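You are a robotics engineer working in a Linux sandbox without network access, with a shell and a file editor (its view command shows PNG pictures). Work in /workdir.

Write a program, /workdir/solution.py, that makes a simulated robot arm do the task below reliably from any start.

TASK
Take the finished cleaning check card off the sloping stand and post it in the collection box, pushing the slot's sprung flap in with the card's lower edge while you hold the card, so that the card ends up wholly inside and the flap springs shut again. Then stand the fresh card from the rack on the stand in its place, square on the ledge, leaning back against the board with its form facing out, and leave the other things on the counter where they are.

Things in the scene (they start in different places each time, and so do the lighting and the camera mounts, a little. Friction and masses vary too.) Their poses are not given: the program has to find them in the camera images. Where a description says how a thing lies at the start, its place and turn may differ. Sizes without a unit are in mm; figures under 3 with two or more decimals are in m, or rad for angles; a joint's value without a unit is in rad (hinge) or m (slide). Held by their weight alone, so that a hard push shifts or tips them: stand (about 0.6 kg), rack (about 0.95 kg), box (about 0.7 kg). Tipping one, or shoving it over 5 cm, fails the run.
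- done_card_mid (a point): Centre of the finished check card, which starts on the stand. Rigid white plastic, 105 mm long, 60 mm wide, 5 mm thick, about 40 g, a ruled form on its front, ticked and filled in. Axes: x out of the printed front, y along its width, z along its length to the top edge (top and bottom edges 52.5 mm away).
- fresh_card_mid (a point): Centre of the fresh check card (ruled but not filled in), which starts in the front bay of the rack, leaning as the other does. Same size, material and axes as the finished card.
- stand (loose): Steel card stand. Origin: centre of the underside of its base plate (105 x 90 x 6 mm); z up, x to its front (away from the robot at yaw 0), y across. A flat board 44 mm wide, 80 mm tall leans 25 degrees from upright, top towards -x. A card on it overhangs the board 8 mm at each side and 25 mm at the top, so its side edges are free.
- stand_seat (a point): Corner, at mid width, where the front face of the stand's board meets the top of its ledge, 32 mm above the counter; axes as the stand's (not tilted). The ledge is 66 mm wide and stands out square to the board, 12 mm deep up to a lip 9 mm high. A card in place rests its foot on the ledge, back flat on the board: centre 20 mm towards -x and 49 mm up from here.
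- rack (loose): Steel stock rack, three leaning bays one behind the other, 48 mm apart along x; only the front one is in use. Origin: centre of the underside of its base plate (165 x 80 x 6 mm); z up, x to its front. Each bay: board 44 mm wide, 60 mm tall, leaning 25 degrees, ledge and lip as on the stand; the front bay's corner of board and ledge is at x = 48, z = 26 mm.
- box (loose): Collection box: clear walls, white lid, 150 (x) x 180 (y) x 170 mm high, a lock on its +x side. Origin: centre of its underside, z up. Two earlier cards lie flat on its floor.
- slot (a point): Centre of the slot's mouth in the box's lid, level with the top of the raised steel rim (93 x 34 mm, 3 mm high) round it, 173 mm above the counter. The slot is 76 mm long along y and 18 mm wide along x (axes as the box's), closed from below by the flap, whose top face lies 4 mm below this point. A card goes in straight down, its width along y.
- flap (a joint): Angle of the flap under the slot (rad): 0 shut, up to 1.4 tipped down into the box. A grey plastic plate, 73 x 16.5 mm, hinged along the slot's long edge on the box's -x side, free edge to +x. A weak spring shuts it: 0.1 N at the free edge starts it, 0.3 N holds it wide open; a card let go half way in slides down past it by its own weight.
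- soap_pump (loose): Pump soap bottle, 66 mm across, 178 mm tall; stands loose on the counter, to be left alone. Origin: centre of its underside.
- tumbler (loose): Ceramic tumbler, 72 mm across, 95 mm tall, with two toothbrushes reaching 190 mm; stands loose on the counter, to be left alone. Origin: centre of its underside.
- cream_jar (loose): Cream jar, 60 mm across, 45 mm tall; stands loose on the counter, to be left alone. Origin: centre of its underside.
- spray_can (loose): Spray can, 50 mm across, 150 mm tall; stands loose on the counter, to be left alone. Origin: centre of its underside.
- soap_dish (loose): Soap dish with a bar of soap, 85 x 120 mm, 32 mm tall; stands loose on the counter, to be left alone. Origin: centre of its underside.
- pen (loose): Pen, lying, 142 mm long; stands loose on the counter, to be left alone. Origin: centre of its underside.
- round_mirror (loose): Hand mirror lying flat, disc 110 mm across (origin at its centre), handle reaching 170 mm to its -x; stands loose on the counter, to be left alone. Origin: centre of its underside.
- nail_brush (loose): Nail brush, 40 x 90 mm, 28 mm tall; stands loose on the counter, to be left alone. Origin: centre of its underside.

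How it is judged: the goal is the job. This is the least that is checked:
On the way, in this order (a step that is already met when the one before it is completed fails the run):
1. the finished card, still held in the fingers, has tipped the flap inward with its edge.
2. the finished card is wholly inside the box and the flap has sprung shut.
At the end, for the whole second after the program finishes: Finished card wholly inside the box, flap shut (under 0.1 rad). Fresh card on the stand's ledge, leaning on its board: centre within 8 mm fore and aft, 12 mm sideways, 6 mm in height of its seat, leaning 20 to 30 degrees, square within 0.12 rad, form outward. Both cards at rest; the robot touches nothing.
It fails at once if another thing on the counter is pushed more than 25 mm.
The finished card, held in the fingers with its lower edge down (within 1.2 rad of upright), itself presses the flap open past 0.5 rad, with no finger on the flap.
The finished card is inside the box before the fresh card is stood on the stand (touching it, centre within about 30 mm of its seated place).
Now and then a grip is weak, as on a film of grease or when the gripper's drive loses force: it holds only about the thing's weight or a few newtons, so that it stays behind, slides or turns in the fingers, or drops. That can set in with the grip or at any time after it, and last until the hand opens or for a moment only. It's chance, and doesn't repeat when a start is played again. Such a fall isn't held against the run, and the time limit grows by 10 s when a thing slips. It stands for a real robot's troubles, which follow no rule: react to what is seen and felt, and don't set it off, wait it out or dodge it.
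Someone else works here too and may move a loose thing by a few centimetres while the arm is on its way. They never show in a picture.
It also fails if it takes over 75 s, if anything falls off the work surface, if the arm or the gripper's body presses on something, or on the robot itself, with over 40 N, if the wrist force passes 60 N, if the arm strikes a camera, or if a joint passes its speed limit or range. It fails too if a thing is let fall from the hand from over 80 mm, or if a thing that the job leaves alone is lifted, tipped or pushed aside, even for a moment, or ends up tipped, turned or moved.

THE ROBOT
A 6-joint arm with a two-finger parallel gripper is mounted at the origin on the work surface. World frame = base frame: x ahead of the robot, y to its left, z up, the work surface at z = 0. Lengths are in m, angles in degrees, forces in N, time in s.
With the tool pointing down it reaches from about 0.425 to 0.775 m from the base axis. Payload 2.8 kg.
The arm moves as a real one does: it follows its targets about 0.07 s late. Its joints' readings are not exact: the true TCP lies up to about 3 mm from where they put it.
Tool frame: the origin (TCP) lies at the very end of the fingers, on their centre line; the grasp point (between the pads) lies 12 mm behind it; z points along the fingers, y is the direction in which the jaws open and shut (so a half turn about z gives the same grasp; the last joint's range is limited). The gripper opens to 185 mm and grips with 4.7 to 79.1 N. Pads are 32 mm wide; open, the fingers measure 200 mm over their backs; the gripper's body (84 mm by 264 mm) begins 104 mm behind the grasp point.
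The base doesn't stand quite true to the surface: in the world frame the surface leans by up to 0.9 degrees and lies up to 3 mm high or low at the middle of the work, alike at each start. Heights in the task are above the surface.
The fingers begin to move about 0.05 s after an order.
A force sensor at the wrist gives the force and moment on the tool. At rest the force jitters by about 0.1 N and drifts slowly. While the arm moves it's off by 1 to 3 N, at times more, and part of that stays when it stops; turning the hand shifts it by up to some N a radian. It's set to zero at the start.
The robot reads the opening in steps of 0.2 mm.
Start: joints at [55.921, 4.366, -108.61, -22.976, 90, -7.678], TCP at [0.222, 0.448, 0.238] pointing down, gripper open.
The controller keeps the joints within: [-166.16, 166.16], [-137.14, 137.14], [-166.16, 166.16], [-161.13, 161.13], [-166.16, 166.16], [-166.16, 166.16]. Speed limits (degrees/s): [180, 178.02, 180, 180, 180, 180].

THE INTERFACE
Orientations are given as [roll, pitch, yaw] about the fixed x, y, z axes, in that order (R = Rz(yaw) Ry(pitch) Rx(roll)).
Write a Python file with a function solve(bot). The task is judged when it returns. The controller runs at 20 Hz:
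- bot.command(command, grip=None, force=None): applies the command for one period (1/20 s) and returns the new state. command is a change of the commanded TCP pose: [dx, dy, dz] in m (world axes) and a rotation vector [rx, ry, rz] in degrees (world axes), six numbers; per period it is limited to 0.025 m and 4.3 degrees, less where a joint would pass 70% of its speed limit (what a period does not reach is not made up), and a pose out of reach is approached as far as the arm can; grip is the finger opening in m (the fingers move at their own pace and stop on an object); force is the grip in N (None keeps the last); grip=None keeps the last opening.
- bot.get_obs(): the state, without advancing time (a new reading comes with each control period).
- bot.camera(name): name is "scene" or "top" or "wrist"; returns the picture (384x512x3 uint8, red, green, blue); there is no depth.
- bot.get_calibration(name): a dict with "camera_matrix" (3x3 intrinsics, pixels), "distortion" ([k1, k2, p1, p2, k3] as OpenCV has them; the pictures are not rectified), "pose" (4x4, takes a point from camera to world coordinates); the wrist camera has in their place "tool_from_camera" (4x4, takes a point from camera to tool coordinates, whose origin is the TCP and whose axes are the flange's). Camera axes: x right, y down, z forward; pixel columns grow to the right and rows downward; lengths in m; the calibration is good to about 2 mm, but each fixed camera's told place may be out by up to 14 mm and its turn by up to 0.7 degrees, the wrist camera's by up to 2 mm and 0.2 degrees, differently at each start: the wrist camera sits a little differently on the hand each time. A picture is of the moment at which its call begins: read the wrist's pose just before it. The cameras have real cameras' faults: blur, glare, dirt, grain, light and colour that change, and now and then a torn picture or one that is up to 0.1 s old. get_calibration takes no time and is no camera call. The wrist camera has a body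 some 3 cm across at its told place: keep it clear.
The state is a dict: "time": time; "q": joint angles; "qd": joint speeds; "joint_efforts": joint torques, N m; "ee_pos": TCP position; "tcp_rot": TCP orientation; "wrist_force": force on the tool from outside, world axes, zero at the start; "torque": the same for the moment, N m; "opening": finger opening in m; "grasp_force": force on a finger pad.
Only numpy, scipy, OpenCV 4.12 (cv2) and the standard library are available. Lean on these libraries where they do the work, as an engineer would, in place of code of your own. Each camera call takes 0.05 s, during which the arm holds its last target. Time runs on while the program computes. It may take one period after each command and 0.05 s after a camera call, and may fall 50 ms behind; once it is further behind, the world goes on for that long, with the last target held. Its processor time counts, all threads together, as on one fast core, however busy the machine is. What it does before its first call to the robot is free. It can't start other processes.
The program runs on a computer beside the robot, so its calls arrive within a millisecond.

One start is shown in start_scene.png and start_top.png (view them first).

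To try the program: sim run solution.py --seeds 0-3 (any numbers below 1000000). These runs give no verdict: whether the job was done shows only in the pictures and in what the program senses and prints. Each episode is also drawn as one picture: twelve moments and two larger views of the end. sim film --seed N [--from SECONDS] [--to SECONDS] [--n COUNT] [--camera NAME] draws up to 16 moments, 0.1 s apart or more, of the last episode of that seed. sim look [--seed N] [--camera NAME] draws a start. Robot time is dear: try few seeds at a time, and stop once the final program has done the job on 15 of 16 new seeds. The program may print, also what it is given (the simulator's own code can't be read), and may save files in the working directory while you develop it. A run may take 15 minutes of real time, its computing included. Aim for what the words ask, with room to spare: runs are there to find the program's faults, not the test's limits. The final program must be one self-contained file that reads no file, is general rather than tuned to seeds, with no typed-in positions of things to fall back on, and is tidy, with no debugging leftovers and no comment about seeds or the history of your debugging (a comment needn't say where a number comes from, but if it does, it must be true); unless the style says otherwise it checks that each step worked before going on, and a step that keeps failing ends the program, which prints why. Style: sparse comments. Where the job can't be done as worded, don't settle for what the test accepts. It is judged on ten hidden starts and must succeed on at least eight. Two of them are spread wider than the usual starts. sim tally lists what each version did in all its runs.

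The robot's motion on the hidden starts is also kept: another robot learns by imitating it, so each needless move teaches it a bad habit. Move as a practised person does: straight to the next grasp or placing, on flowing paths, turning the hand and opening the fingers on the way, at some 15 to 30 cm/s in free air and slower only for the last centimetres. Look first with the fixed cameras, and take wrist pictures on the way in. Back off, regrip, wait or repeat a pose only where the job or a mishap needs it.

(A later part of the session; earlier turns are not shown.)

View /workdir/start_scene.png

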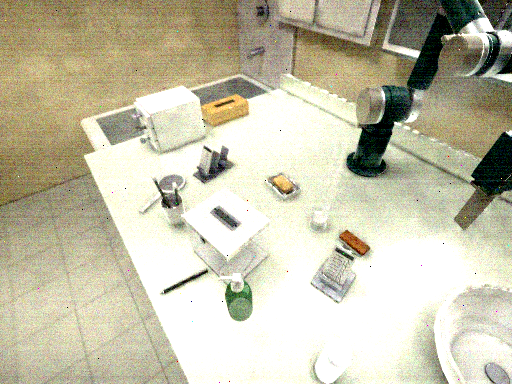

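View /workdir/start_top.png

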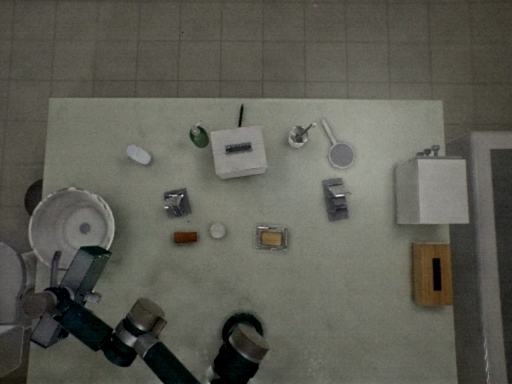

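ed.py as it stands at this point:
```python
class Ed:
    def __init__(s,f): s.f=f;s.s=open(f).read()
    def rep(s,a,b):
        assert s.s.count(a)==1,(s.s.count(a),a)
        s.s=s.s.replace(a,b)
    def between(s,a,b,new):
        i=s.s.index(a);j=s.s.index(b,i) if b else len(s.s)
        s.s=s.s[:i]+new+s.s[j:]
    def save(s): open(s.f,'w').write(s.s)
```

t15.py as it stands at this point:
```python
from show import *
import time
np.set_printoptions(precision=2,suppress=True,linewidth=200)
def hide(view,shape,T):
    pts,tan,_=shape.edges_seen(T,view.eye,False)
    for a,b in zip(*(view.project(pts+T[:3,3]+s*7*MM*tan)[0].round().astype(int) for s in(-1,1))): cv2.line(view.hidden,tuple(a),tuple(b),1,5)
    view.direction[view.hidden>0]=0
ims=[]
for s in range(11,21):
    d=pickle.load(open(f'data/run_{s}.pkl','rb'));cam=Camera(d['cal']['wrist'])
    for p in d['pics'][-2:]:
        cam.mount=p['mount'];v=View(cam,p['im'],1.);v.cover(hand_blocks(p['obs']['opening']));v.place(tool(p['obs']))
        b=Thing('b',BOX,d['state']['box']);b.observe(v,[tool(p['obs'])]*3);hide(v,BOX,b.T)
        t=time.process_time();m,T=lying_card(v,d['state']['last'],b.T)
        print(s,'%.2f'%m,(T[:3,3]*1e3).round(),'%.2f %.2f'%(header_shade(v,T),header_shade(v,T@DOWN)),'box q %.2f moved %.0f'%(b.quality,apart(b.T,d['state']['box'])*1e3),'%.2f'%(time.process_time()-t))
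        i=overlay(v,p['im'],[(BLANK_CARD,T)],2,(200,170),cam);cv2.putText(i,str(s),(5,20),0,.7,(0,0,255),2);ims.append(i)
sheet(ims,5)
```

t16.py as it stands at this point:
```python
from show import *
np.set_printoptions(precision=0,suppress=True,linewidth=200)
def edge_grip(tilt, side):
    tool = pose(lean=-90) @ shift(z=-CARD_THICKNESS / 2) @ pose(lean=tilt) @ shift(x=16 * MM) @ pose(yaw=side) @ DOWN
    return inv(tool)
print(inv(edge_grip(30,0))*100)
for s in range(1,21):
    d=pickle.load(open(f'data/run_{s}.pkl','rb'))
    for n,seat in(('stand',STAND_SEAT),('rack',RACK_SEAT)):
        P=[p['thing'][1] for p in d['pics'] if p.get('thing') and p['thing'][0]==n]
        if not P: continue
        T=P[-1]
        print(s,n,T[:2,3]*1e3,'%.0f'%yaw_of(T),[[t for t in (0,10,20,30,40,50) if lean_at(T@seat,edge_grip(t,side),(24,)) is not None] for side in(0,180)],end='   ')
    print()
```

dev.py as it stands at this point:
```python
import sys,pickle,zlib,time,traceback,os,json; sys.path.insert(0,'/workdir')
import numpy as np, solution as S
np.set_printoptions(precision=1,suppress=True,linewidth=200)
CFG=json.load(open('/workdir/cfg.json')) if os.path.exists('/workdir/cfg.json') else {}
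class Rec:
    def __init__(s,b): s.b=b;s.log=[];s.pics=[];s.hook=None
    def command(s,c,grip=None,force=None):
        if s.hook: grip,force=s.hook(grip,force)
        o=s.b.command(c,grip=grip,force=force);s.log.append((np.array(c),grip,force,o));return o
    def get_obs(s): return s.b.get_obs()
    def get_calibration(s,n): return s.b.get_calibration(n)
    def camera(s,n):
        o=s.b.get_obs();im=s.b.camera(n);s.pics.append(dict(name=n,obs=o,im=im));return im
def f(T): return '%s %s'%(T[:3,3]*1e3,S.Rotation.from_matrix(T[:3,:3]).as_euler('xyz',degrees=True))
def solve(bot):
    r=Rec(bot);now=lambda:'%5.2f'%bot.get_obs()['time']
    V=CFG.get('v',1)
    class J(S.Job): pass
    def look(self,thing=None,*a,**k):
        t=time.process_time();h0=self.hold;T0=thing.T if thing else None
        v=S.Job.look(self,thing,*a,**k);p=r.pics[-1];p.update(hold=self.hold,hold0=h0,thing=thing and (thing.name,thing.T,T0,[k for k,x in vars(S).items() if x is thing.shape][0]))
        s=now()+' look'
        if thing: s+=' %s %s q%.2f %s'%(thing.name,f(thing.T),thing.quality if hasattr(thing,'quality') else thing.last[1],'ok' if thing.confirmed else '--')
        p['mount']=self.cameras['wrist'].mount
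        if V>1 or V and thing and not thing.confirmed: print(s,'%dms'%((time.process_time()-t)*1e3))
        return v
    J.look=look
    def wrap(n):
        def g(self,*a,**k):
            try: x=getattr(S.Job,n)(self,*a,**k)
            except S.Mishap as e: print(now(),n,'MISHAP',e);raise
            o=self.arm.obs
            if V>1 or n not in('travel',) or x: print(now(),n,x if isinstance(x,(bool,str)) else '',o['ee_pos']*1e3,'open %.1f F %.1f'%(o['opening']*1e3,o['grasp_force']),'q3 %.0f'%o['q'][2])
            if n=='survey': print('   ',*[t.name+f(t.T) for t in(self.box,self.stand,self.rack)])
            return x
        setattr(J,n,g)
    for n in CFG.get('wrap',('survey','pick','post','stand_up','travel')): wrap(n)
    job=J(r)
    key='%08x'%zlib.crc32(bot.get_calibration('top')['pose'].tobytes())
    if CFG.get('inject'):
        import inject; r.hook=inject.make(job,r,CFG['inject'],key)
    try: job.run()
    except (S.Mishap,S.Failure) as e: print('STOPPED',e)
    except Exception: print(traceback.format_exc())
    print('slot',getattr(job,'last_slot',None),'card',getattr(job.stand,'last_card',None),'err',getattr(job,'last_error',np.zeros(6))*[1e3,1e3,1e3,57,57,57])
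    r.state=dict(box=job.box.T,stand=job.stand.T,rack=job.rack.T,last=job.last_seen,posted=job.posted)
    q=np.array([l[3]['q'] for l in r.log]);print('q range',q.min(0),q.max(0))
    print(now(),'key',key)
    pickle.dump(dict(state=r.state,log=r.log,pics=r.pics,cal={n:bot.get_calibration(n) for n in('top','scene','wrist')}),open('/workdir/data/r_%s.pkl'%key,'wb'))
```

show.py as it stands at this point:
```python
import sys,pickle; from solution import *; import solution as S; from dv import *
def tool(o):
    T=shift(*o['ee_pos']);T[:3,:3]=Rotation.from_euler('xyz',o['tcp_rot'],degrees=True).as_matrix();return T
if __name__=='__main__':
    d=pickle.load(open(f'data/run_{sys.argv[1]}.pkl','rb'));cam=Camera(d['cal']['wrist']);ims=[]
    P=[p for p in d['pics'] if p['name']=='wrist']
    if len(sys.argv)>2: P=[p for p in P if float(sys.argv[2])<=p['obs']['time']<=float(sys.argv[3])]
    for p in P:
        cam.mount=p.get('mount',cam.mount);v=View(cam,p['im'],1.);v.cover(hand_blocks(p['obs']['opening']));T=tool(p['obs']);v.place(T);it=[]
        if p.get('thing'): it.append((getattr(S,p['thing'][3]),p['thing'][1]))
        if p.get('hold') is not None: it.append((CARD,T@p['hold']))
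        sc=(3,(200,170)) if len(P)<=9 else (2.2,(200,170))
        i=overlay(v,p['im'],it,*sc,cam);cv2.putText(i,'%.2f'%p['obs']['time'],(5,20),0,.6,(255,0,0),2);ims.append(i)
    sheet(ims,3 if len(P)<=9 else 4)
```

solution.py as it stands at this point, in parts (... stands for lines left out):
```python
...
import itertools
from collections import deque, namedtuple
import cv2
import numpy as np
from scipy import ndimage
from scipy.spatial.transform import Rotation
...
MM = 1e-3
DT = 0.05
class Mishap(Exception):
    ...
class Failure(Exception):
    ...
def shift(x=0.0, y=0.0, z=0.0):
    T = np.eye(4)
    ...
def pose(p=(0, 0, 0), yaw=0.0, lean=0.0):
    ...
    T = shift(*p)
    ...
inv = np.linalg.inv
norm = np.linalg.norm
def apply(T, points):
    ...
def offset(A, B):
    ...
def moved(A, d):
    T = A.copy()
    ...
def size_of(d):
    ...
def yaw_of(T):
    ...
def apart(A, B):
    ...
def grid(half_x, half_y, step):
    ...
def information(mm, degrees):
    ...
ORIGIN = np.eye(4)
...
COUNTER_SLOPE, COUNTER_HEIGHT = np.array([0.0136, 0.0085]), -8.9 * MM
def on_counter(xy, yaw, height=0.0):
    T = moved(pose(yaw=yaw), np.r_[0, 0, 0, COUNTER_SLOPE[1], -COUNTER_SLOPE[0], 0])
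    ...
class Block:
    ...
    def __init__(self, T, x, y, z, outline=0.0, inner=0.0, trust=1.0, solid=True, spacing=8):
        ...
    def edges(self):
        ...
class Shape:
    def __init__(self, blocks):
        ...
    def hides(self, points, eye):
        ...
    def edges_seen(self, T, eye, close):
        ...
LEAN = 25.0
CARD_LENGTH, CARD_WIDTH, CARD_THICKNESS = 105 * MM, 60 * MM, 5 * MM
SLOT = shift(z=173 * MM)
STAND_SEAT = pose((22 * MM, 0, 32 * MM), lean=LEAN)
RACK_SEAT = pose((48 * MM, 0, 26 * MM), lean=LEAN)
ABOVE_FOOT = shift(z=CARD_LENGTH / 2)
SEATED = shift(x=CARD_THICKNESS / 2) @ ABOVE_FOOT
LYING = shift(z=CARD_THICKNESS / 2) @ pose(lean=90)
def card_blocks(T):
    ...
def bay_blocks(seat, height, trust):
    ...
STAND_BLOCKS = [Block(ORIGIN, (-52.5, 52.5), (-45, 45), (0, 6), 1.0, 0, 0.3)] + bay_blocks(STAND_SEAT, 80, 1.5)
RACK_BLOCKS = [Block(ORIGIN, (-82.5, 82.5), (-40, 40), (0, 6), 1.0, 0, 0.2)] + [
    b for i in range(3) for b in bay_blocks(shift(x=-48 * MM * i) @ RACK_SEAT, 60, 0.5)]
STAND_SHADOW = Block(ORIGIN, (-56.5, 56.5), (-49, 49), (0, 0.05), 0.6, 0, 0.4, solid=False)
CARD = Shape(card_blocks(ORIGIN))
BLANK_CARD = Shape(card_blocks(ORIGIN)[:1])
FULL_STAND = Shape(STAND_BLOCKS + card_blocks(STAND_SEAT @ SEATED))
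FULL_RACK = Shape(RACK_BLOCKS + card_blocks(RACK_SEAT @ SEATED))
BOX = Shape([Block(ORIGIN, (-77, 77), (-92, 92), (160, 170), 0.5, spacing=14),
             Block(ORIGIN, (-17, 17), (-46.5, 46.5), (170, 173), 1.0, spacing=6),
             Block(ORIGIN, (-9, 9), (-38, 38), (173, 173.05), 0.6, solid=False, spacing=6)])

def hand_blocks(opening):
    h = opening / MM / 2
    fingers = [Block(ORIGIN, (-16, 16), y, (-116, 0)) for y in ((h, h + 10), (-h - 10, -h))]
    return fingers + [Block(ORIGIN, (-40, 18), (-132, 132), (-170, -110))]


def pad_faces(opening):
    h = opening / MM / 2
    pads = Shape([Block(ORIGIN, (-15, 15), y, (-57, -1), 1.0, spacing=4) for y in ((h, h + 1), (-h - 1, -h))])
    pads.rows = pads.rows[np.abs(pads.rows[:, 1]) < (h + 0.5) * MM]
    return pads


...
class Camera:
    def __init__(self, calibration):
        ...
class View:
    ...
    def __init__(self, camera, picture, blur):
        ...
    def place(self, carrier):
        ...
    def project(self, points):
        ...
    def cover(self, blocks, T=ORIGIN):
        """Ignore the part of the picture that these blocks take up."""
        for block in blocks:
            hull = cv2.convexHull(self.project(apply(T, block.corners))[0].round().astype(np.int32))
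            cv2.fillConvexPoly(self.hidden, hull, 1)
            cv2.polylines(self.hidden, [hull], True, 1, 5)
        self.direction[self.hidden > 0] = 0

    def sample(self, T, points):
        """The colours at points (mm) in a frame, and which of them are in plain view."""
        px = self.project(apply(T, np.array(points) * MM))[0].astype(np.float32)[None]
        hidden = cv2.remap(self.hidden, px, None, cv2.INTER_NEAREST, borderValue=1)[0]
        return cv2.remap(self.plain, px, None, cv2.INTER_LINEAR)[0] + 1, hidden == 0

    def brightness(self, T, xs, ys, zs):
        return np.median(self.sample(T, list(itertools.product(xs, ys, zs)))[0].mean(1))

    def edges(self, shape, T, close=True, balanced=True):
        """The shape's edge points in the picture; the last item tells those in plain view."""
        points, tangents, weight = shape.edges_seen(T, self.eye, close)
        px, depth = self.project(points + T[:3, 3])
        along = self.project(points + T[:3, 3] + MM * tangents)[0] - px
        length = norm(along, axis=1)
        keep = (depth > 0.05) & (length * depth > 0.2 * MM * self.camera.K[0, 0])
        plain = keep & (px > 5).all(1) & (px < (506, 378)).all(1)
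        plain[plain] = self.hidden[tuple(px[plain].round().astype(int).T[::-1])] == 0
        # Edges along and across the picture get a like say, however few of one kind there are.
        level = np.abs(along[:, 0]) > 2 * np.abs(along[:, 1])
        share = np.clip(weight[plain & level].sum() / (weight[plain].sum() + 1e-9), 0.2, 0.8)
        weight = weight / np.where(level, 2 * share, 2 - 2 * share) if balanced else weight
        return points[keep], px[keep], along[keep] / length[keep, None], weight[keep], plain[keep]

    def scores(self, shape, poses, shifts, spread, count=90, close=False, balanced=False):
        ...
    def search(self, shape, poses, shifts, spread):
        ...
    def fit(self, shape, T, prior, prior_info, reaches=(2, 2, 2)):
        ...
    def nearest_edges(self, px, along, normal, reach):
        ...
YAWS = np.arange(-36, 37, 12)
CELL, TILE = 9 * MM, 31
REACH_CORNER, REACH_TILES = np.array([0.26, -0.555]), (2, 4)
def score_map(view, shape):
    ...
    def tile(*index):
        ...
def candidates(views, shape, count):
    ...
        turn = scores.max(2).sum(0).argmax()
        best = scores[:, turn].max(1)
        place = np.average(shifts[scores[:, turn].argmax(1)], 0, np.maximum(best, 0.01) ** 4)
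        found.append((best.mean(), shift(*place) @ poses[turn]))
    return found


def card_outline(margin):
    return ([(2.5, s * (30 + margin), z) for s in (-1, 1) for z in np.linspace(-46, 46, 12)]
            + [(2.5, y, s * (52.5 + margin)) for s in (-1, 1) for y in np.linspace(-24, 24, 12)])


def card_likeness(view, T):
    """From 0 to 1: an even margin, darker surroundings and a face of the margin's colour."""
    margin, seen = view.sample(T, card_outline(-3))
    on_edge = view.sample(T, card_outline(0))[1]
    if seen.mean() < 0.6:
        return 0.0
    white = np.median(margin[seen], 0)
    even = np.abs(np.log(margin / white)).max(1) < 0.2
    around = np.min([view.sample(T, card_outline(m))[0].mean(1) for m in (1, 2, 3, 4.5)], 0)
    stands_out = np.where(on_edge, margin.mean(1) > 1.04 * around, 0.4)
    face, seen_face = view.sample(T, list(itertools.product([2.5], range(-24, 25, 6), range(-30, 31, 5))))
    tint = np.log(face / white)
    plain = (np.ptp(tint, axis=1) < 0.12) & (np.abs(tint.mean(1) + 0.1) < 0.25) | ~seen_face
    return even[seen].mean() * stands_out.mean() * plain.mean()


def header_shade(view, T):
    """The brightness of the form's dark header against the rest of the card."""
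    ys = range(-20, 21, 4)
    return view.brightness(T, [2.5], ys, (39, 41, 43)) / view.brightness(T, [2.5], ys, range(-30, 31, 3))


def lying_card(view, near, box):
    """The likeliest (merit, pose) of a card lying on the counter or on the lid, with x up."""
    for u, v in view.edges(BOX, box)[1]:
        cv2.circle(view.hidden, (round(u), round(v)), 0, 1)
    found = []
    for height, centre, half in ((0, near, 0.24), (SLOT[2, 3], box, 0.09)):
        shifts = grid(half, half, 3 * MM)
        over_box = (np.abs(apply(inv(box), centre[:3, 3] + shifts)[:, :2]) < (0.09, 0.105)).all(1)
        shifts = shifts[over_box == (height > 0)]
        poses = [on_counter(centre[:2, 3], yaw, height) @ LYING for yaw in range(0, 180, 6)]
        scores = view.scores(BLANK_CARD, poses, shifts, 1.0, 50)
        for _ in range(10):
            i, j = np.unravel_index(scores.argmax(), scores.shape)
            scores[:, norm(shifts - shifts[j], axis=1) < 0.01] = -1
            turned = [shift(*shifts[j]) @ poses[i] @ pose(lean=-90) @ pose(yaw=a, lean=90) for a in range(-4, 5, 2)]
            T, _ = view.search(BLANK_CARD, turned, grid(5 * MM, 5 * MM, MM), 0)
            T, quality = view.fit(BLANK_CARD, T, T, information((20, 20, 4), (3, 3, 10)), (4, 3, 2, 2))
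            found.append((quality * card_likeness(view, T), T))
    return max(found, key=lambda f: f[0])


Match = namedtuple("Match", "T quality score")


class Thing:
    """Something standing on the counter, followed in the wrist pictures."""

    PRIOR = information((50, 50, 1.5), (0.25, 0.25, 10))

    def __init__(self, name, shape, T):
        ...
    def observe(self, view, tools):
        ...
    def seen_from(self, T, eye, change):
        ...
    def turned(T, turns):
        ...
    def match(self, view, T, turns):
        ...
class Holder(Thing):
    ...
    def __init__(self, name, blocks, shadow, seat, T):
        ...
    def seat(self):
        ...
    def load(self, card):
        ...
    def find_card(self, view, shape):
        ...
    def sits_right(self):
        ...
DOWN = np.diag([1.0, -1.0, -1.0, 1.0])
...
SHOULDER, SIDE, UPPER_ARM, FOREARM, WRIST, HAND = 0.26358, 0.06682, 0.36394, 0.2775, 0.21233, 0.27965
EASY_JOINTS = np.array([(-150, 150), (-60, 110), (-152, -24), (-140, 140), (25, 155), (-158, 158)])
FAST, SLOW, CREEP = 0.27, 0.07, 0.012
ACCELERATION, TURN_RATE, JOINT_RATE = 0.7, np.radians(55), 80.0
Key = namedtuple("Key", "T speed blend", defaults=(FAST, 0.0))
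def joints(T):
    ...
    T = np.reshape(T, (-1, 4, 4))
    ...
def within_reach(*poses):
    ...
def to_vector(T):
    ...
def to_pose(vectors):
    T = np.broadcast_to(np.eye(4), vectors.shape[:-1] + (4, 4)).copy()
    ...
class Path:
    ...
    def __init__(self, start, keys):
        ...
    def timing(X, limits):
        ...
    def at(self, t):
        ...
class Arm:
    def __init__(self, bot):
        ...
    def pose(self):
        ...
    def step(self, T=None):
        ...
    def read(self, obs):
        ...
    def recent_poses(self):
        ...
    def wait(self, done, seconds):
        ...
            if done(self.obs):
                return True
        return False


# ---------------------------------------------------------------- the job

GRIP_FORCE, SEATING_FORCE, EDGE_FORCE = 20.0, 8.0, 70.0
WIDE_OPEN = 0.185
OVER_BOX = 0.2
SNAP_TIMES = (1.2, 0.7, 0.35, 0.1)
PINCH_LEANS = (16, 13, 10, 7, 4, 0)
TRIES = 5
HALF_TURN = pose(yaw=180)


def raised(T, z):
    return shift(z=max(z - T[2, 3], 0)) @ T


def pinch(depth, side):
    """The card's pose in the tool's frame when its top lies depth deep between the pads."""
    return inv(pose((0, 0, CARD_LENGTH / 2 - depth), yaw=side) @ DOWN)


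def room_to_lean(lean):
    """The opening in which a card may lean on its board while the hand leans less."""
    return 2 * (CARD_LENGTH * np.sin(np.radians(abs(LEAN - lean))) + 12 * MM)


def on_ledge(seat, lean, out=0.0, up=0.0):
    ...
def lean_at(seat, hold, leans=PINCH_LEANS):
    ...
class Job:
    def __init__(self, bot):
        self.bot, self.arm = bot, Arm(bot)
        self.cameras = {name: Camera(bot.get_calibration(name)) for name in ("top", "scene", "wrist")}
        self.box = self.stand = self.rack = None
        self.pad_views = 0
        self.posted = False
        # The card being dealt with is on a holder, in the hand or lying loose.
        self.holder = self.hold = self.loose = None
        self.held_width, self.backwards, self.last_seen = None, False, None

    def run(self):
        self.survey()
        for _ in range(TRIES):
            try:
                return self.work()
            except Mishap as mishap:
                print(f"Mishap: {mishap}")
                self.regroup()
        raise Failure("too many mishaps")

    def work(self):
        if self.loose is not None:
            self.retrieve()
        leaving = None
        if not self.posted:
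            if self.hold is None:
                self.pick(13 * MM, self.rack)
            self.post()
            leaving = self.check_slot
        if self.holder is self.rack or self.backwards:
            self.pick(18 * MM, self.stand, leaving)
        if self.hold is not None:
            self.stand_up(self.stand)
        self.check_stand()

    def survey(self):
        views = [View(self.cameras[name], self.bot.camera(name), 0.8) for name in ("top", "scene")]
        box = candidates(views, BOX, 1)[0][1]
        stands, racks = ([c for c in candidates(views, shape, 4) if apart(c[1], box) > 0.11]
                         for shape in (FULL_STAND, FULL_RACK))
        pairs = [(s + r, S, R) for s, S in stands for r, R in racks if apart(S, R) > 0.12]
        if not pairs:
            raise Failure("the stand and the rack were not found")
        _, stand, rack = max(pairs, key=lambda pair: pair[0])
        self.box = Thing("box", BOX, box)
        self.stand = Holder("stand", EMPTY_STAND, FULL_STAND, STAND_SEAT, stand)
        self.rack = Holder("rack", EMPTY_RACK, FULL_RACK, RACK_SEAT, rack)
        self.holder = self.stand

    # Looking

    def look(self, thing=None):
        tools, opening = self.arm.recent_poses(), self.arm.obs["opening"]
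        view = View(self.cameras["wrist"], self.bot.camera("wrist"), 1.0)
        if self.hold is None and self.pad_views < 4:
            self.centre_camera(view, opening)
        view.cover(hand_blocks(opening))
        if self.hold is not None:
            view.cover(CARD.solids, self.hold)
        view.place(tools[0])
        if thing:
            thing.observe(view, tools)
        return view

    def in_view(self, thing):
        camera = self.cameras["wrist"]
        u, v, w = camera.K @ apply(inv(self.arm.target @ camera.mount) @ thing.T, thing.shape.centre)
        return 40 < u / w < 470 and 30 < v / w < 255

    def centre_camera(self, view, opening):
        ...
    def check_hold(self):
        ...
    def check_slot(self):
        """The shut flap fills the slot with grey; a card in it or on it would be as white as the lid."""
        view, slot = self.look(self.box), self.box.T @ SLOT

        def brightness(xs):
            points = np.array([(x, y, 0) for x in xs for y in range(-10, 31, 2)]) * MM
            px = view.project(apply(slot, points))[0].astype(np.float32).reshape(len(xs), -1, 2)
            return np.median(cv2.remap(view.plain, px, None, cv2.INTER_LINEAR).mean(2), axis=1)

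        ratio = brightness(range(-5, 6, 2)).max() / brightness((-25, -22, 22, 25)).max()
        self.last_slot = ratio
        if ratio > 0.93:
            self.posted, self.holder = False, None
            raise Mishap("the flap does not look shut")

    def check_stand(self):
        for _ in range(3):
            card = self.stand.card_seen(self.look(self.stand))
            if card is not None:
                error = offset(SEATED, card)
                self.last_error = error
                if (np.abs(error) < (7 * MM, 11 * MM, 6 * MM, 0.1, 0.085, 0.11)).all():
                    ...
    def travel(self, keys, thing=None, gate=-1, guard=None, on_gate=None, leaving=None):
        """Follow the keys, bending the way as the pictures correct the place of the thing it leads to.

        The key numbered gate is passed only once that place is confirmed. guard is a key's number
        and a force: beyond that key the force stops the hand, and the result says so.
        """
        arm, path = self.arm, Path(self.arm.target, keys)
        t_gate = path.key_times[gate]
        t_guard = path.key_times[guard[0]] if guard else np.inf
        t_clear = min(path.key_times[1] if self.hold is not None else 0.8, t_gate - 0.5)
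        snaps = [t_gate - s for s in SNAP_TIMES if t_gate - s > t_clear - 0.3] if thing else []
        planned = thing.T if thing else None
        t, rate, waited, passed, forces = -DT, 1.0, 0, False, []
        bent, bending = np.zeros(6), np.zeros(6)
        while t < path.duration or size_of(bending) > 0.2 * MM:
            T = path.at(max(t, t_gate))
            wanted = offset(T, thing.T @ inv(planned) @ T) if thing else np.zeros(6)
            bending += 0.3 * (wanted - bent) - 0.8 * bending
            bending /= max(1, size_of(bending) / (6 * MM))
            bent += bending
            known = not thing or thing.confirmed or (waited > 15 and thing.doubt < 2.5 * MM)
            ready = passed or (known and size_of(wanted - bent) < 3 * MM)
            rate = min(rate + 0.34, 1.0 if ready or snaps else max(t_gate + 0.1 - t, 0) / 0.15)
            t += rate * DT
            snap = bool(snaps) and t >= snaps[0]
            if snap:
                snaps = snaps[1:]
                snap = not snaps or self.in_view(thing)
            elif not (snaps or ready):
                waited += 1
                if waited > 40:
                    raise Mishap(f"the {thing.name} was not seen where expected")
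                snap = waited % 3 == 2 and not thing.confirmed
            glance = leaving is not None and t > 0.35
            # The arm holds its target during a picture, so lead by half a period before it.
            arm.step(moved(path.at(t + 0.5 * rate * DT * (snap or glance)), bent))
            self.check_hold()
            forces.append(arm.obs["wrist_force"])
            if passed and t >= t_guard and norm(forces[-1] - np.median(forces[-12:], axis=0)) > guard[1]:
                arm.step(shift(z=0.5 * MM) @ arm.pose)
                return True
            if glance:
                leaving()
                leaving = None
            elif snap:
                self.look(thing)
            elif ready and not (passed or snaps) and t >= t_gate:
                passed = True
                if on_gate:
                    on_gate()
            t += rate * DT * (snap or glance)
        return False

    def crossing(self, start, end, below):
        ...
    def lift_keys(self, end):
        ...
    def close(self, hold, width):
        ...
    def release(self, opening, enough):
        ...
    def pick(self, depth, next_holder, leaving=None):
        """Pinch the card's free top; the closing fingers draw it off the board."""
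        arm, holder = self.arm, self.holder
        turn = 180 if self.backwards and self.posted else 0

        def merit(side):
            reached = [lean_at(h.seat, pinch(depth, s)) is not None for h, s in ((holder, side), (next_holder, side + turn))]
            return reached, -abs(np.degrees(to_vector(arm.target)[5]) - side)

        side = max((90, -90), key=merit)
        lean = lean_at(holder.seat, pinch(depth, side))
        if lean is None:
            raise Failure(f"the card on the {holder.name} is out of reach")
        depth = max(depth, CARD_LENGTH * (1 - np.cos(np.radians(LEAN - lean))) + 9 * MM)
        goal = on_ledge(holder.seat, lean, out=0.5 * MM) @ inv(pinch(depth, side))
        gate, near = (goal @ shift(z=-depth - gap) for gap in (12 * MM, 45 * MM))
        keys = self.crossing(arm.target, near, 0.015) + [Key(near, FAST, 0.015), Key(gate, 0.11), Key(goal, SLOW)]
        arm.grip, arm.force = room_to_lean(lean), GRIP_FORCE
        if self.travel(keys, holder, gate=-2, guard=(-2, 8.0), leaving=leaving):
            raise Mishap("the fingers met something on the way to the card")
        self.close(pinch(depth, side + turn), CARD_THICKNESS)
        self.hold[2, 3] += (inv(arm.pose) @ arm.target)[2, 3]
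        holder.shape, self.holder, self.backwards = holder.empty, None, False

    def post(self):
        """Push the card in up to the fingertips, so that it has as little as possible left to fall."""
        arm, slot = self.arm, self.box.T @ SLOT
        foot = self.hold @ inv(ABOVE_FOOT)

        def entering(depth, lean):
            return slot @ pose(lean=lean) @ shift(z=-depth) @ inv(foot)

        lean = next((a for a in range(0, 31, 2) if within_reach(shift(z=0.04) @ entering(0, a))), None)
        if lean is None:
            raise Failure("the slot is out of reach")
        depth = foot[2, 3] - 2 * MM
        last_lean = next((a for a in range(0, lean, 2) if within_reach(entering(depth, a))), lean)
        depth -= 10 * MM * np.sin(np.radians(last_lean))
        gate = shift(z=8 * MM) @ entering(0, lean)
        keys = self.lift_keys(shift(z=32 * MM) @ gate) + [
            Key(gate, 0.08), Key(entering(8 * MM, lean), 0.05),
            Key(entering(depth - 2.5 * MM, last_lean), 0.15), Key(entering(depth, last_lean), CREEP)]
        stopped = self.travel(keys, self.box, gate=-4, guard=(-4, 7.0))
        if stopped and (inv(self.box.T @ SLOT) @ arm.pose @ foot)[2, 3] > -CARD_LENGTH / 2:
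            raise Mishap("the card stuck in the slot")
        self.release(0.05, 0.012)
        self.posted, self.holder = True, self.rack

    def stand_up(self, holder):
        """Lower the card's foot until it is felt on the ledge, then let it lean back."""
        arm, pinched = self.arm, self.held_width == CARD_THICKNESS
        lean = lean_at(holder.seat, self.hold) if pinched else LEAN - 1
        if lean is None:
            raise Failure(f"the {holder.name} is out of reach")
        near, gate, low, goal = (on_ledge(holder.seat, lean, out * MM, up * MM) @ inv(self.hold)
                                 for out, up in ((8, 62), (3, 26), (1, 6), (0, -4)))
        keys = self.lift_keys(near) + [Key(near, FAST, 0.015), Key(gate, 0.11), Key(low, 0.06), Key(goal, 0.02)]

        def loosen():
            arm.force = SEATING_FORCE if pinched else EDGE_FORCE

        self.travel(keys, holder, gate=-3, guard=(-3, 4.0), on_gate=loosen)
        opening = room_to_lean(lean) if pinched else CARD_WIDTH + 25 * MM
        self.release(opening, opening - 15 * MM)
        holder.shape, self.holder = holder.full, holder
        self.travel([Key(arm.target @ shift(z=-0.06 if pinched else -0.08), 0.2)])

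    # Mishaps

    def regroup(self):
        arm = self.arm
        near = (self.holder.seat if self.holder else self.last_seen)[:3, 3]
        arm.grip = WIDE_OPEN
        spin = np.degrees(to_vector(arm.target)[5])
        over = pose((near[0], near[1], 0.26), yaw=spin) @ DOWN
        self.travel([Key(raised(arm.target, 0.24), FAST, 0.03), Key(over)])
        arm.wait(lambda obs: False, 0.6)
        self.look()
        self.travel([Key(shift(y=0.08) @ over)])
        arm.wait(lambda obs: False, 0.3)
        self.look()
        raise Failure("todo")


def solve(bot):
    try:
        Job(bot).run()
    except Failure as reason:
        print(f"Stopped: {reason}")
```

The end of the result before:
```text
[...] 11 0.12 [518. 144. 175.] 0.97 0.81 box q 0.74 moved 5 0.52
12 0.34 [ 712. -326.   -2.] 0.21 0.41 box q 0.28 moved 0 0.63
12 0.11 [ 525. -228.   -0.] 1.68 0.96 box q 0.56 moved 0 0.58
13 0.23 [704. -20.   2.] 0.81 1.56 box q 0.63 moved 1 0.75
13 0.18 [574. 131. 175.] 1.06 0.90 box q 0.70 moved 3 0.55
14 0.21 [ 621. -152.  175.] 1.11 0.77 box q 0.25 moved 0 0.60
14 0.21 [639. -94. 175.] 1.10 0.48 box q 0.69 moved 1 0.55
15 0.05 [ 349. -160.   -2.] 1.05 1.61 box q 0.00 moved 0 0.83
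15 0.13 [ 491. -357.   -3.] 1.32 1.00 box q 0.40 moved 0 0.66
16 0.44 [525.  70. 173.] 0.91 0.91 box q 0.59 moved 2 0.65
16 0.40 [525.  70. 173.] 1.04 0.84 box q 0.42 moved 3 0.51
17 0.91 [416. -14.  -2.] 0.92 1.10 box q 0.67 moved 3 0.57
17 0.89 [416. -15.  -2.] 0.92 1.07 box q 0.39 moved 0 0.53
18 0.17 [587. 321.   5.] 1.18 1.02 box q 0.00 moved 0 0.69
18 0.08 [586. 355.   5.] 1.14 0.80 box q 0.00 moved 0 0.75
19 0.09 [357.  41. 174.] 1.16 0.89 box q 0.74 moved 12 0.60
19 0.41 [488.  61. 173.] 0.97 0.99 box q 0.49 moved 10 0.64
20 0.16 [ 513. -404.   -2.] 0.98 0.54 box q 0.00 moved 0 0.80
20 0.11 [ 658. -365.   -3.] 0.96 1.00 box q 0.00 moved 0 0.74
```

```bash
cd /workdir && cat > e2.py <<'E'
from ed import Ed
e=Ed('solution.py')
e.between("def lying_card(","Match = namedtuple",'''def lying_card(view, near, box):
    """The likeliest card lying on the counter or the lid: its merit, its pose (x up), whether face up."""
    view.cover_edges(BOX, box)
    found = []
    for height, centre, half in ((0, near, 0.24), (SLOT[2, 3], box, 0.09)):
        shifts = grid(half, half, 3 * MM)
        over_box = (np.abs(apply(inv(box), centre[:3, 3] + shifts)[:, :2]) < (0.09, 0.105)).all(1)
        shifts = shifts[over_box == (height > 0)]
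        poses = [on_counter(centre[:2, 3], yaw, height) for yaw in range(0, 180, 6)]
        scores = view.scores(BLANK_CARD, [T @ LYING for T in poses], shifts, 1.0, 50)
        for _ in range(5):
            i, j = np.unravel_index(scores.argmax(), scores.shape)
            scores[:, norm(shifts - shifts[j], axis=1) < 0.015] = -1
            rough = shift(*shifts[j]) @ poses[i]
            for shape, yaw in ((BLANK_CARD, 0), (CARD, 0), (CARD, 180)):
                turned = [rough @ pose(yaw=yaw + turn) @ LYING for turn in range(-4, 5, 2)]
                T, _ = view.search(shape, turned, grid(20 * MM, 5 * MM, MM) @ rough[:3, :3].T, 0)
                T, quality = view.fit(shape, T, T, information((20, 20, 4), (3, 3, 10)), (4, 3, 2, 2))
                merit = quality * card_likeness(view, T)
                if shape is BLANK_CARD or header_shade(view, T) < 0.75:
                    found.append((merit * (1.3 if shape is CARD else 1), T, shape is CARD))
    return max(found, key=lambda f: f[0])


''')
e.rep('''    def sample(self, T, points):''','''    def cover_edges(self, shape, T):
        points, tangents, _ = shape.edges_seen(T, self.eye, False)
        ends = [self.project(points + T[:3, 3] + s * MM * tangents)[0] for s in (-7, 7)]
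        cv2.polylines(self.hidden, np.stack(ends, 1).round().astype(np.int32), False, 1, 5)
        self.direction[self.hidden > 0] = 0

    def sample(self, T, points):''')
e.save()
E
python3 e2.py && sed -i 's/;hide(v,BOX,b.T)//; s/m,T=lying_card/m,T,up=lying_card/; s/print(s,/print(s,up,/' t15.py && python3 t15.py
```

```text
11 False 0.14 [585. 102. 174.] 1.08 1.00 box q 0.60 moved 3 0.65
11 False 0.13 [517. 144. 174.] 0.97 0.81 box q 0.74 moved 5 0.58
12 True 0.42 [ 712. -326.   -2.] 0.41 0.21 box q 0.28 moved 0 0.74
12 False 0.07 [489. -12. 174.] 1.19 1.17 box q 0.56 moved 0 0.62
13 False 0.20 [500. 113. 174.] 0.98 0.98 box q 0.63 moved 1 0.64
13 False 0.09 [568. 132. 174.] 1.07 0.92 box q 0.70 moved 3 0.57
14 True 0.22 [ 621. -150.  175.] 0.01 1.12 box q 0.25 moved 0 0.74
14 False 0.11 [ 619. -111.  176.] 1.11 0.89 box q 0.69 moved 1 0.60
15 False 0.18 [ 479. -325.   -2.] 1.20 1.16 box q 0.00 moved 0 1.05
15 True 0.05 [ 311. -152.    1.] 0.68 0.96 box q 0.40 moved 0 0.97
16 True 0.98 [509.  62. 172.] 0.54 1.00 box q 0.59 moved 2 0.92
16 True 0.66 [508.  62. 173.] 0.66 0.88 box q 0.42 moved 3 0.85
17 False 0.91 [416. -15.  -2.] 0.92 1.10 box q 0.67 moved 3 0.94
17 False 0.89 [416. -15.  -2.] 0.92 1.07 box q 0.39 moved 0 0.68
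18 False 0.18 [587. 321.   5.] 1.19 1.01 box q 0.00 moved 0 0.89
18 False 0.06 [551. 354.   5.] 1.25 1.07 box q 0.00 moved 0 0.81
19 False 0.08 [364.  83. 173.] 1.04 1.14 box q 0.74 moved 12 0.65
19 False 0.40 [488.  61. 173.] 0.98 0.99 box q 0.49 moved 10 0.65
20 False 0.15 [ 520. -425.   -2.] 1.10 0.96 box q 0.00 moved 0 0.85
20 True 0.05 [ 527. -401.   -4.] 0.69 1.05 box q 0.00 moved 0 0.81
```

```bash
cd /workdir && cat > e3.py <<'E'
from ed import Ed
e=Ed('solution.py')
e.between("    def brightness(self, T","    def edges(self, shape, T, close","")
e.between("def header_shade(","def lying_card(",'''def header_shade(view, T):
    """The brightness of the form's dark header against the rest of the card."""
    (header, seen), (rest, _) = (view.sample(T, [2.5], range(-20, 21, 4), zs) for zs in ((39, 41, 43), range(-30, 31, 3)))
    return np.median(header[seen].mean(1)) / np.median(rest.mean(1)) if seen.mean() > 0.5 else 1.0


''')
e.between("    def sample(self, T, points):","    def edges(self, shape, T, close",'''    def sample(self, T, xs, ys, zs):
        """The colours on a grid (mm) in a frame, and which of them are in plain view."""
        points = np.array(list(itertools.product(xs, ys, zs))) * MM
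        px = self.project(apply(T, points))[0].astype(np.float32)[None]
        hidden = cv2.remap(self.hidden, px, None, cv2.INTER_NEAREST, borderValue=1)[0]
        return cv2.remap(self.plain, px, None, cv2.INTER_LINEAR)[0] + 1, hidden == 0

''')
e.between("def card_outline(","def header_shade(",'''def card_likeness(view, T):
    """From 0 to 1: an even margin, darker surroundings and a face of the margin's colour."""
    def ring(out):
        sides = view.sample(T, [2.5], (-30 - out, 30 + out), np.linspace(-46, 46, 12))
        ends = view.sample(T, [2.5], np.linspace(-24, 24, 12), (-52.5 - out, 52.5 + out))
        return [np.concatenate(pair) for pair in zip(sides, ends)]

    margin, seen = ring(-3)
    if seen.mean() < 0.6:
        return 0.0
    white = np.median(margin[seen], 0)
    even = np.abs(np.log(margin / white)).max(1) < 0.2
    around = np.min([ring(out)[0].mean(1) for out in (1, 2, 3, 4.5)], 0)
    stands_out = np.where(ring(0)[1], margin.mean(1) > 1.04 * around, 0.4)
    face, face_seen = view.sample(T, [2.5], range(-24, 25, 6), range(-30, 31, 5))
    tint = np.log(face / white)
    plain = (np.ptp(tint, axis=1) < 0.12) & (np.abs(tint.mean(1) + 0.1) < 0.25) | ~face_seen
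    return even[seen].mean() * stands_out.mean() * plain.mean()


''')
e.between("GRIP_FORCE, SEATING_FORCE","def raised(",'''GRIP_FORCE, SEATING_FORCE, EDGE_FORCE = 20.0, 8.0, 70.0
WIDE_OPEN, EDGE_OPEN = 0.185, 0.085
OVER_BOX, LOOK_HEIGHT = 0.2, 0.26
SNAP_TIMES = (1.2, 0.7, 0.35, 0.03)
PINCH_LEANS, EDGE_LEAN = (16, 13, 10, 7, 4, 0), 24
VIEWPOINTS = ((-0.06, 0), (-0.18, 0.05), (0.04, -0.1), (-0.06, 0.1))
TRIES = 5


''')
e.rep('''def room_to_lean(lean):''','''def edge_grip(tilt, side):
    """The card's pose in the tool's frame when held by its side edges, the hand tilted to its top."""
    corner = shift(x=np.sign(tilt) * 16 * MM)
    return inv(pose(lean=tilt) @ corner @ pose(yaw=side) @ DOWN) @ LYING


def room_to_lean(lean):''')
e.between("        self.holder = self.hold = self.loose = None","    def survey(self):",'''        self.holder = self.hold = self.loose = None
        self.held_width, self.backwards, self.last_seen = None, False, None

    def run(self):
        self.survey()
        for attempt in range(TRIES):
            try:
                if attempt:
                    self.regroup()
                return self.work()
            except Mishap as mishap:
                print(f"Mishap: {mishap}")
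        raise Failure("too many mishaps")

    def work(self):
        spare = self.rack if self.posted and self.backwards else self.stand
        if self.loose is not None:
            self.retrieve(spare)
        if self.hold is not None:
            self.stand_up(spare)
        leaving = None
        if not self.posted:
            self.pick(13 * MM, self.rack)
            self.post()
            leaving = self.check_slot
        if self.holder is self.rack or not self.stand.sits_right():
            self.pick(18 * MM, self.stand, leaving)
            self.stand_up(self.stand)
        self.check_stand()

''')
e.rep('Holder("stand", EMPTY_STAND, FULL_STAND, STAND_SEAT, stand)','Holder("stand", STAND_BLOCKS, [STAND_SHADOW], STAND_SEAT, stand)')
e.rep('Holder("rack", EMPTY_RACK, FULL_RACK, RACK_SEAT, rack)','Holder("rack", RACK_BLOCKS, [], RACK_SEAT, rack)')
e.between("    def look(self, thing=None):","    def in_view(",'''    def look(self, *things):
        tools, opening = self.arm.recent_poses(), self.arm.obs["opening"]
        view = View(self.cameras["wrist"], self.bot.camera("wrist"), 1.0)
        if self.hold is None and self.pad_views < 4:
            self.centre_camera(view, opening)
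        view.cover(hand_blocks(opening))
        if self.hold is not None:
            view.cover(CARD.solids, self.hold)
        view.place(tools[0])
        for thing in things:
            thing.observe(view, tools)
        return view

''')
e.between("        view, slot = self.look(self.box)","    # Moving",'''        view, slot = self.look(self.box), self.box.T @ SLOT
        flap, lid = (max(np.median(view.sample(slot, [x], range(-10, 31, 2), [0])[0].mean(1)) for x in xs)
                     for xs in (range(-5, 6, 2), (-25, -22, 22, 25)))
        self.last_slot = flap / lid
        if flap > 0.93 * lid:
            self.posted, self.holder = False, None
            raise Mishap("the flap does not look shut")

    def check_stand(self):
        stand = self.stand
        for _ in range(3):
            view = self.look(stand)
            if stand.find_card(view, CARD) and stand.sits_right():
                self.last_error, self.last_shade = offset(SEATED, stand.card), header_shade(view, stand.seat @ stand.card)
                if header_shade(view, stand.seat @ stand.card) < 0.9:
                    return
            self.arm.step()
        raise Mishap("the fresh card does not look right on the stand")

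''')
e.rep('''        t_clear = min(path.key_times[1] if self.hold is not None else 0.8, t_gate - 0.5)
        snaps = [t_gate - s for s in SNAP_TIMES if t_gate - s > t_clear - 0.3] if thing else []
        planned = thing.T if thing else None
''','''        snaps, planned = [], None
        if thing:
            t_clear = min(path.key_times[1] if self.hold is not None else 0.8, t_gate - 0.5)
            snaps, planned = [t_gate - s for s in SNAP_TIMES if t_gate - s > t_clear - 0.3], thing.T
''')
e.rep('''        turn = 180 if self.backwards and self.posted else 0
''','''        turn = 180 if self.backwards and self.posted else 0
        self.last_seen = holder.seat @ holder.card
''')
e.rep("goal = on_ledge(holder.seat, lean, out=0.5 * MM) @ inv(pinch(depth, side))","goal = on_ledge(holder.seat @ shift(y=holder.card[1, 3]), lean, out=0.5 * MM) @ inv(pinch(depth, side))")
e.rep('''        holder.shape, self.holder, self.backwards = holder.empty, None, False
''','''        self.holder, self.backwards = None, False
        holder.load(None)
''')
e.rep("gate = shift(z=8 * MM) @ entering(0, lean)","gate = shift(z=12 * MM) @ entering(0, lean)")
e.rep("self.lift_keys(shift(z=32 * MM) @ gate)","self.lift_keys(shift(z=28 * MM) @ gate)")
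e.between("    def stand_up(self, holder):","def solve(bot):",'''    def stand_up(self, holder):
        """Lower the card's foot until it is felt on the ledge, then let it lean back."""
        arm, pinched = self.arm, self.held_width == CARD_THICKNESS
        lean = lean_at(holder.seat, self.hold, PINCH_LEANS if pinched else [EDGE_LEAN])
        if lean is None:
            raise Failure(f"the {holder.name} is out of reach")
        play, opening = (0, room_to_lean(lean)) if pinched else (2.5, EDGE_OPEN)
        near, gate, low, goal = (on_ledge(holder.seat, lean, (out + play) * MM, up * MM) @ inv(self.hold)
                                 for out, up in ((8, 62), (3, 26), (1, 6), (0, -4)))
        keys = self.lift_keys(near) + [Key(near, FAST, 0.015), Key(gate, 0.11), Key(low, 0.06), Key(goal, 0.02)]

        def loosen():
            arm.force = SEATING_FORCE if pinched else EDGE_FORCE

        self.travel(keys, holder, gate=-3, guard=(-3, 4.0), on_gate=loosen)
        self.release(opening, opening - 15 * MM)
        self.holder = holder
        holder.load(SEATED)
        self.travel([Key(arm.target @ shift(z=-0.06), 0.2)])

    # Mishaps

    def regroup(self):
        """Get clear and, if the card is not in the hand, find out where it is."""
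        if self.hold is not None:
            return self.travel([Key(raised(self.arm.target, OVER_BOX + CARD_LENGTH), 0.15)])
        spot = self.last_seen
        holders = [h for h in [self.stand, self.rack][:1 + self.posted] if apart(h.T, spot) < 0.15]
        foot = (inv(self.box.T @ SLOT) @ spot @ inv(ABOVE_FOOT))[:3, 3]
        at_slot = not self.posted and norm(foot[:2]) < 0.03
        best, self.holder, self.loose = (0.3, None, True), None, None
        for aside in VIEWPOINTS[:1 if at_slot and foot[2] < 0 else None]:
            self.hover(*((spot, aside) if best[1] is None else (best[1], VIEWPOINTS[0])))
            view = self.look(*(h for h in holders if h.card is not None), *filter(self.in_view, [self.box]))
            for holder in holders:
                if holder.find_card(view, BLANK_CARD if self.backwards else CARD):
                    self.holder = holder
                    return
            sure = best[1] is not None
            best = max(best, lying_card(view, spot, self.box.T), key=lambda found: found[0])
            if sure or best[0] > 0.7:
                break
        for holder in holders:
            holder.load(None)
        _, card, face_up = best
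        if card is not None:
            # A card that fell on its face most likely has its top where its front pointed.
            flip = not face_up and card[:3, 2] @ spot[:3, 0] < 0
            self.loose, self.backwards = card @ DOWN if flip else card, not face_up
        elif at_slot:
            print("The finished card is taken to have dropped into the box.")
            self.check_slot()
            self.posted, self.holder = True, self.rack
        else:
            raise Failure("the card was not found again")

    def hover(self, spot, aside):
        arm = self.arm
        over = pose((*spot[:2, 3], LOOK_HEIGHT), yaw=np.degrees(to_vector(arm.target)[5])) @ DOWN @ shift(*aside)
        over[:2, 3] *= np.clip(apart(over, ORIGIN), 0.42, 0.72) / apart(over, ORIGIN)

        def open_wide():
            arm.grip = WIDE_OPEN

        self.travel([Key(raised(arm.target, LOOK_HEIGHT), FAST, 0.05), Key(over)], gate=0, on_gate=open_wide)
        arm.wait(lambda obs: obs["opening"] > WIDE_OPEN - 5 * MM and norm(obs["qd"]) < 1, 1.0)

    def retrieve(self, holder):
        """Take a lying card so that it can be stood up, by way of the slot's rim if it lies awkwardly."""
        arm = self.arm
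        steep = [hold for hold in (edge_grip(tilt, side) for tilt in (40, 50, 60) for side in (0, 180))
                 if lean_at(holder.seat, hold, [EDGE_LEAN]) is not None]
        if not any(self.can_take(self.loose, hold) for hold in steep):
            rests = [self.box.T @ SLOT @ pose(yaw=yaw) @ LYING for yaw in (90, -90, 135, -135, 45, -45)]
            ways = ((rest, hold) for tilt in (0, 20, -20, 35, -35) for rest in rests
                    for hold in (edge_grip(tilt, 0), edge_grip(tilt, 180))
                    if self.can_take(self.loose, hold) and self.can_take(rest, hold)
                    and any(self.can_take(rest, other) for other in steep))
            rest, hold = next(ways, (None, None))
            if rest is None:
                raise Failure("the fallen card lies where the hand cannot take it")
            self.take_lying(hold)
            near, goal = (shift(z=up * MM) @ rest @ inv(self.hold) for up in (25, 3))
            self.travel(self.lift_keys(near) + [Key(goal, 0.04)])
            self.release(EDGE_OPEN, EDGE_OPEN - 15 * MM)
            self.loose = rest
        self.take_lying(next(hold for hold in steep if self.can_take(self.loose, hold)))

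    def can_take(self, card, hold):
        """Whether the arm reaches this grip with its hand and wrist clear of counter, box, stand and rack."""
        tool = card @ inv(hold)
        if not within_reach(tool, raised(tool, OVER_BOX + 0.05)):
            return False
        q = np.radians(joints(tool)[0])
        pitch, wrist = q[1] - q[2] + q[3] - np.pi / 2, apply(tool, np.array([0, 0, -HAND]))
        link = WRIST * np.array([np.cos(pitch) * np.cos(q[0]), np.cos(pitch) * np.sin(q[0]), -np.sin(pitch)])
        under_wrist = np.linspace(wrist, wrist - link, 6) - (0, 0, 0.07)
        points = np.vstack([apply(tool, HAND_POINTS), under_wrist])
        bounds = ((self.box, (85, 100, 166)), (self.stand, (58, 50, 90)), (self.rack, (88, 45, 125)))
        return under_wrist[:, 2].min() > 0.04 and not any(
            (np.abs(apply(inv(thing.T), points)) < np.multiply(size, MM)).all(1).any() for thing, size in bounds)

    def take_lying(self, hold):
        """Feel for what the card lies on, back off a hair and grip its side edges."""
        arm, card = self.arm, self.loose
        near, gate, low, goal = (shift(z=up * MM) @ card @ inv(hold) for up in (40, 15, 4, -2.5))
        arm.grip, arm.force = EDGE_OPEN, EDGE_FORCE
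        keys = self.crossing(arm.target, near, 0.015) + [Key(gate, 0.12), Key(low, 0.03), Key(goal, 0.006)]
        touched = self.travel(keys, gate=-3, guard=(-3, 4.0))
        self.loose = None
        self.close(hold if touched else inv(goal) @ card, CARD_WIDTH)


''')
e.rep('''def pad_faces(opening):''','''HAND_POINTS = MM * np.array(list(itertools.product((-16, 16), (-52, 52), (0, -40, -80)))
                            + list(itertools.product((-42, 42), range(-132, 133, 44), (-116, -170))))


def pad_faces(opening):''')
e.save()
d=Ed('dev.py')
d.between("    def look(self,thing=None","    J.look=look",'''    def look(self,*things):
        thing=things[0] if things else None
        t=time.process_time();h0=self.hold;T0=thing.T if thing else None
        v=S.Job.look(self,*things);p=r.pics[-1]
        p.update(hold=self.hold,hold0=h0,shape=thing and thing.shape,thing=thing and (thing.name,thing.T,T0,'BOX' if thing is self.box else ('EMPTY_' if thing.card is None else 'FULL_')+thing.name.upper()))
        s=now()+' look'
        if thing: s+=' %s %s q%.2f %s'%(thing.name,f(thing.T),thing.quality,'ok' if thing.confirmed else '--')
        p['mount']=self.cameras['wrist'].mount
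        if V>1: print(s,'%dms'%((time.process_time()-t)*1e3))
        return v
''')
d.rep("'err',","'shade',getattr(job,'last_shade',None),'err',")
d.rep("    job=J(r)","""    lc=S.lying_card
    def lc2(*a):
        x=lc(*a);print(now(),'lying %.2f'%x[0],f(x[1]),x[2]);return x
    S.lying_card=lc2
    job=J(r)""")
d.save()
s=Ed('show.py')
s.rep("def tool(o):","S.EMPTY_STAND=EMPTY_STAND=Shape(STAND_BLOCKS+[STAND_SHADOW]);S.EMPTY_RACK=EMPTY_RACK=Shape(RACK_BLOCKS)\ndef tool(o):")
s.save()
E
python3 e3.py && python3 t15.py && cat > t17.py <<'E'
from show import *
np.set_printoptions(precision=1,suppress=True,linewidth=200)
for s in range(1,21):
    d=pickle.load(open(f'data/run_{s}.pkl','rb'));cam=Camera(d['cal']['wrist'])
    P=[p for p in d['pics'] if p['name']=='wrist'];out=[]
    for p in (P[-1:] if s<11 else P[-2:]):
      for n,B,seat in(('stand',STAND_BLOCKS,STAND_SEAT),('rack',RACK_BLOCKS,RACK_SEAT)):
        T=[q['thing'][1] for q in P if q.get('thing') and q['thing'][0]==n]
        if not T or apart(T[-1],tool(p['obs']))>.2: continue
        cam.mount=p['mount'];v=View(cam,p['im'],1.);v.cover(hand_blocks(p['obs']['opening']));v.place(tool(p['obs']))
        h=Holder(n,B,[],seat,T[-1]);ok=h.find_card(v,CARD)
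        out.append('%s %s %.2f %s %s shade %.2f'%(n,ok,sum(h.last_card),offset(SEATED,h.card)*[1e3,1e3,1e3,57,57,57],h.sits_right(),header_shade(v,h.seat@h.card)))
    print(s,*out,sep=' | ')
for n,B,seat in(('EMPTY_STAND',STAND_BLOCKS,STAND_SEAT),):
  o=[]
  for s in range(1,11):
    d=pickle.load(open(f'data/run_{s}.pkl','rb'));cam=Camera(d['cal']['wrist'])
    for p in [q for q in d['pics'] if q.get('thing') and q['thing'][3]==n][:2]:
        cam.mount=p['mount'];v=View(cam,p['im'],1.);v.cover(hand_blocks(p['obs']['opening']));v.cover(CARD.solids,p['hold']);v.place(tool(p['obs']))
        h=Holder(n,B,[],seat,p['thing'][1]);h.find_card(v,CARD);o.append('%.2f'%sum(h.last_card))
  print(o)
E
python3 t17.py
```

```text
11 False 0.14 [585. 102. 174.] 1.08 1.00 box q 0.60 moved 3 0.75
11 False 0.13 [517. 144. 174.] 0.97 1.00 box q 0.74 moved 5 0.98
12 True 0.42 [ 712. -326.   -2.] 0.41 1.00 box q 0.28 moved 0 1.10
12 False 0.07 [489. -12. 174.] 1.21 1.17 box q 0.56 moved 0 1.00
13 False 0.20 [500. 113. 174.] 0.98 0.98 box q 0.63 moved 1 0.77
13 False 0.09 [568. 132. 174.] 1.07 0.92 box q 0.70 moved 3 0.69
14 False 0.21 [ 621. -150.  175.] 1.12 1.00 box q 0.25 moved 0 0.88
14 False 0.11 [ 619. -111.  176.] 1.11 0.89 box q 0.69 moved 1 0.85
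15 False 0.18 [ 479. -325.   -2.] 1.20 1.16 box q 0.00 moved 0 0.95
15 True 0.05 [ 311. -152.    1.] 0.68 0.96 box q 0.40 moved 0 0.86
16 True 0.98 [509.  62. 172.] 0.56 0.99 box q 0.59 moved 2 0.92
16 True 0.66 [508.  62. 173.] 0.64 0.85 box q 0.42 moved 3 0.93
17 False 0.91 [416. -15.  -2.] 0.92 1.10 box q 0.67 moved 3 1.01
17 False 0.89 [416. -15.  -2.] 0.92 1.07 box q 0.39 moved 0 0.94
18 False 0.18 [587. 321.   5.] 1.19 1.01 box q 0.00 moved 0 1.22
18 False 0.06 [551. 354.   5.] 1.25 1.07 box q 0.00 moved 0 1.08
19 False 0.08 [364.  83. 173.] 1.04 1.13 box q 0.74 moved 12 0.71
19 False 0.40 [488.  61. 173.] 0.98 1.00 box q 0.49 moved 10 0.88
20 False 0.15 [ 520. -425.   -2.] 1.10 0.96 box q 0.00 moved 0 1.15
20 True 0.05 [ 527. -401.   -4.] 0.69 1.05 box q 0.00 moved 0 1.17
1 | stand True 1.43 [ 5.2 -3.6 -2.4  0.3 -0.3  0.3] True shade 1.09
2 | stand True 1.84 [-0.5 -1.1  0.2 -0.1 -0.1  0. ] True shade 0.87
3 | stand True 1.75 [-1.   1.2  0.5  0.1 -0.   0.5] True shade 0.88
4 | stand True 1.81 [-1.2 -0.8  0.5  0.  -0.3  0.4] True shade 0.97
5 | stand True 1.47 [-1.2  2.1  0.5  0.6 -0.3  0.5] True shade 0.93
6 | stand True 1.70 [-0.7 -2.3  0.4 -0.1 -0.1 -0. ] True shade 0.94
7 | stand True 1.75 [ 0.5 -0.7 -0.1  0.3 -0.3  0.7] True shade 0.94
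8 | stand True 1.65 [ 2.9 -0.4 -1.3  0.  -0.3  0. ] True shade 0.94
9 | stand False 0.89 [0. 0. 0. 0. 0. 0.] True shade 1.00
10 | stand True 1.80 [-1.7 -0.5  0.7  0.   0.1  0.2] True shade 0.96
11
12 | stand False 0.99 [0. 0. 0. 0. 0. 0.] True shade 1.02 | stand False 0.71 [0. 0. 0. 0. 0. 0.] True shade 1.20
13
14 | rack True 1.84 [-0.9 -0.2  0.5 -0.6 -0.4 -0.3] True shade 0.67 | rack True 1.53 [-0.3 -0.1  0.6 -0.4 -1.6 -0.2] True shade 0.68
15 | rack True 1.75 [ 1.9  2.1  0.1  0.4 -3.9  0.4] True shade 0.61 | rack True 1.78 [ 1.6  1.8  0.2  0.1 -3.8  0.2] True shade 0.61
16
17
18 | stand True 1.76 [ 0.6 -9.1 -0.3 -0.   0.3  0.5] True shade 0.73 | stand True 1.49 [-0.  -9.5 -0.  -0.   0.3  0.1] True shade 0.75
19
20 | rack True 1.75 [ 2.4 -2.2 -0.1  0.2 -4.3  0.2] True shade 0.48 | rack True 1.34 [-0.5 -4.5  0.3 -0.1 -0.6  0.4] True shade 0.55
['0.20', '0.52', '0.01', '0.87', '0.94', '1.17', '1.05', '0.78', '0.95', '1.32', '0.84', '1.07', '0.89', '0.73', '0.84', '1.20', '0.98', '1.14', '0.94', '0.80']
```

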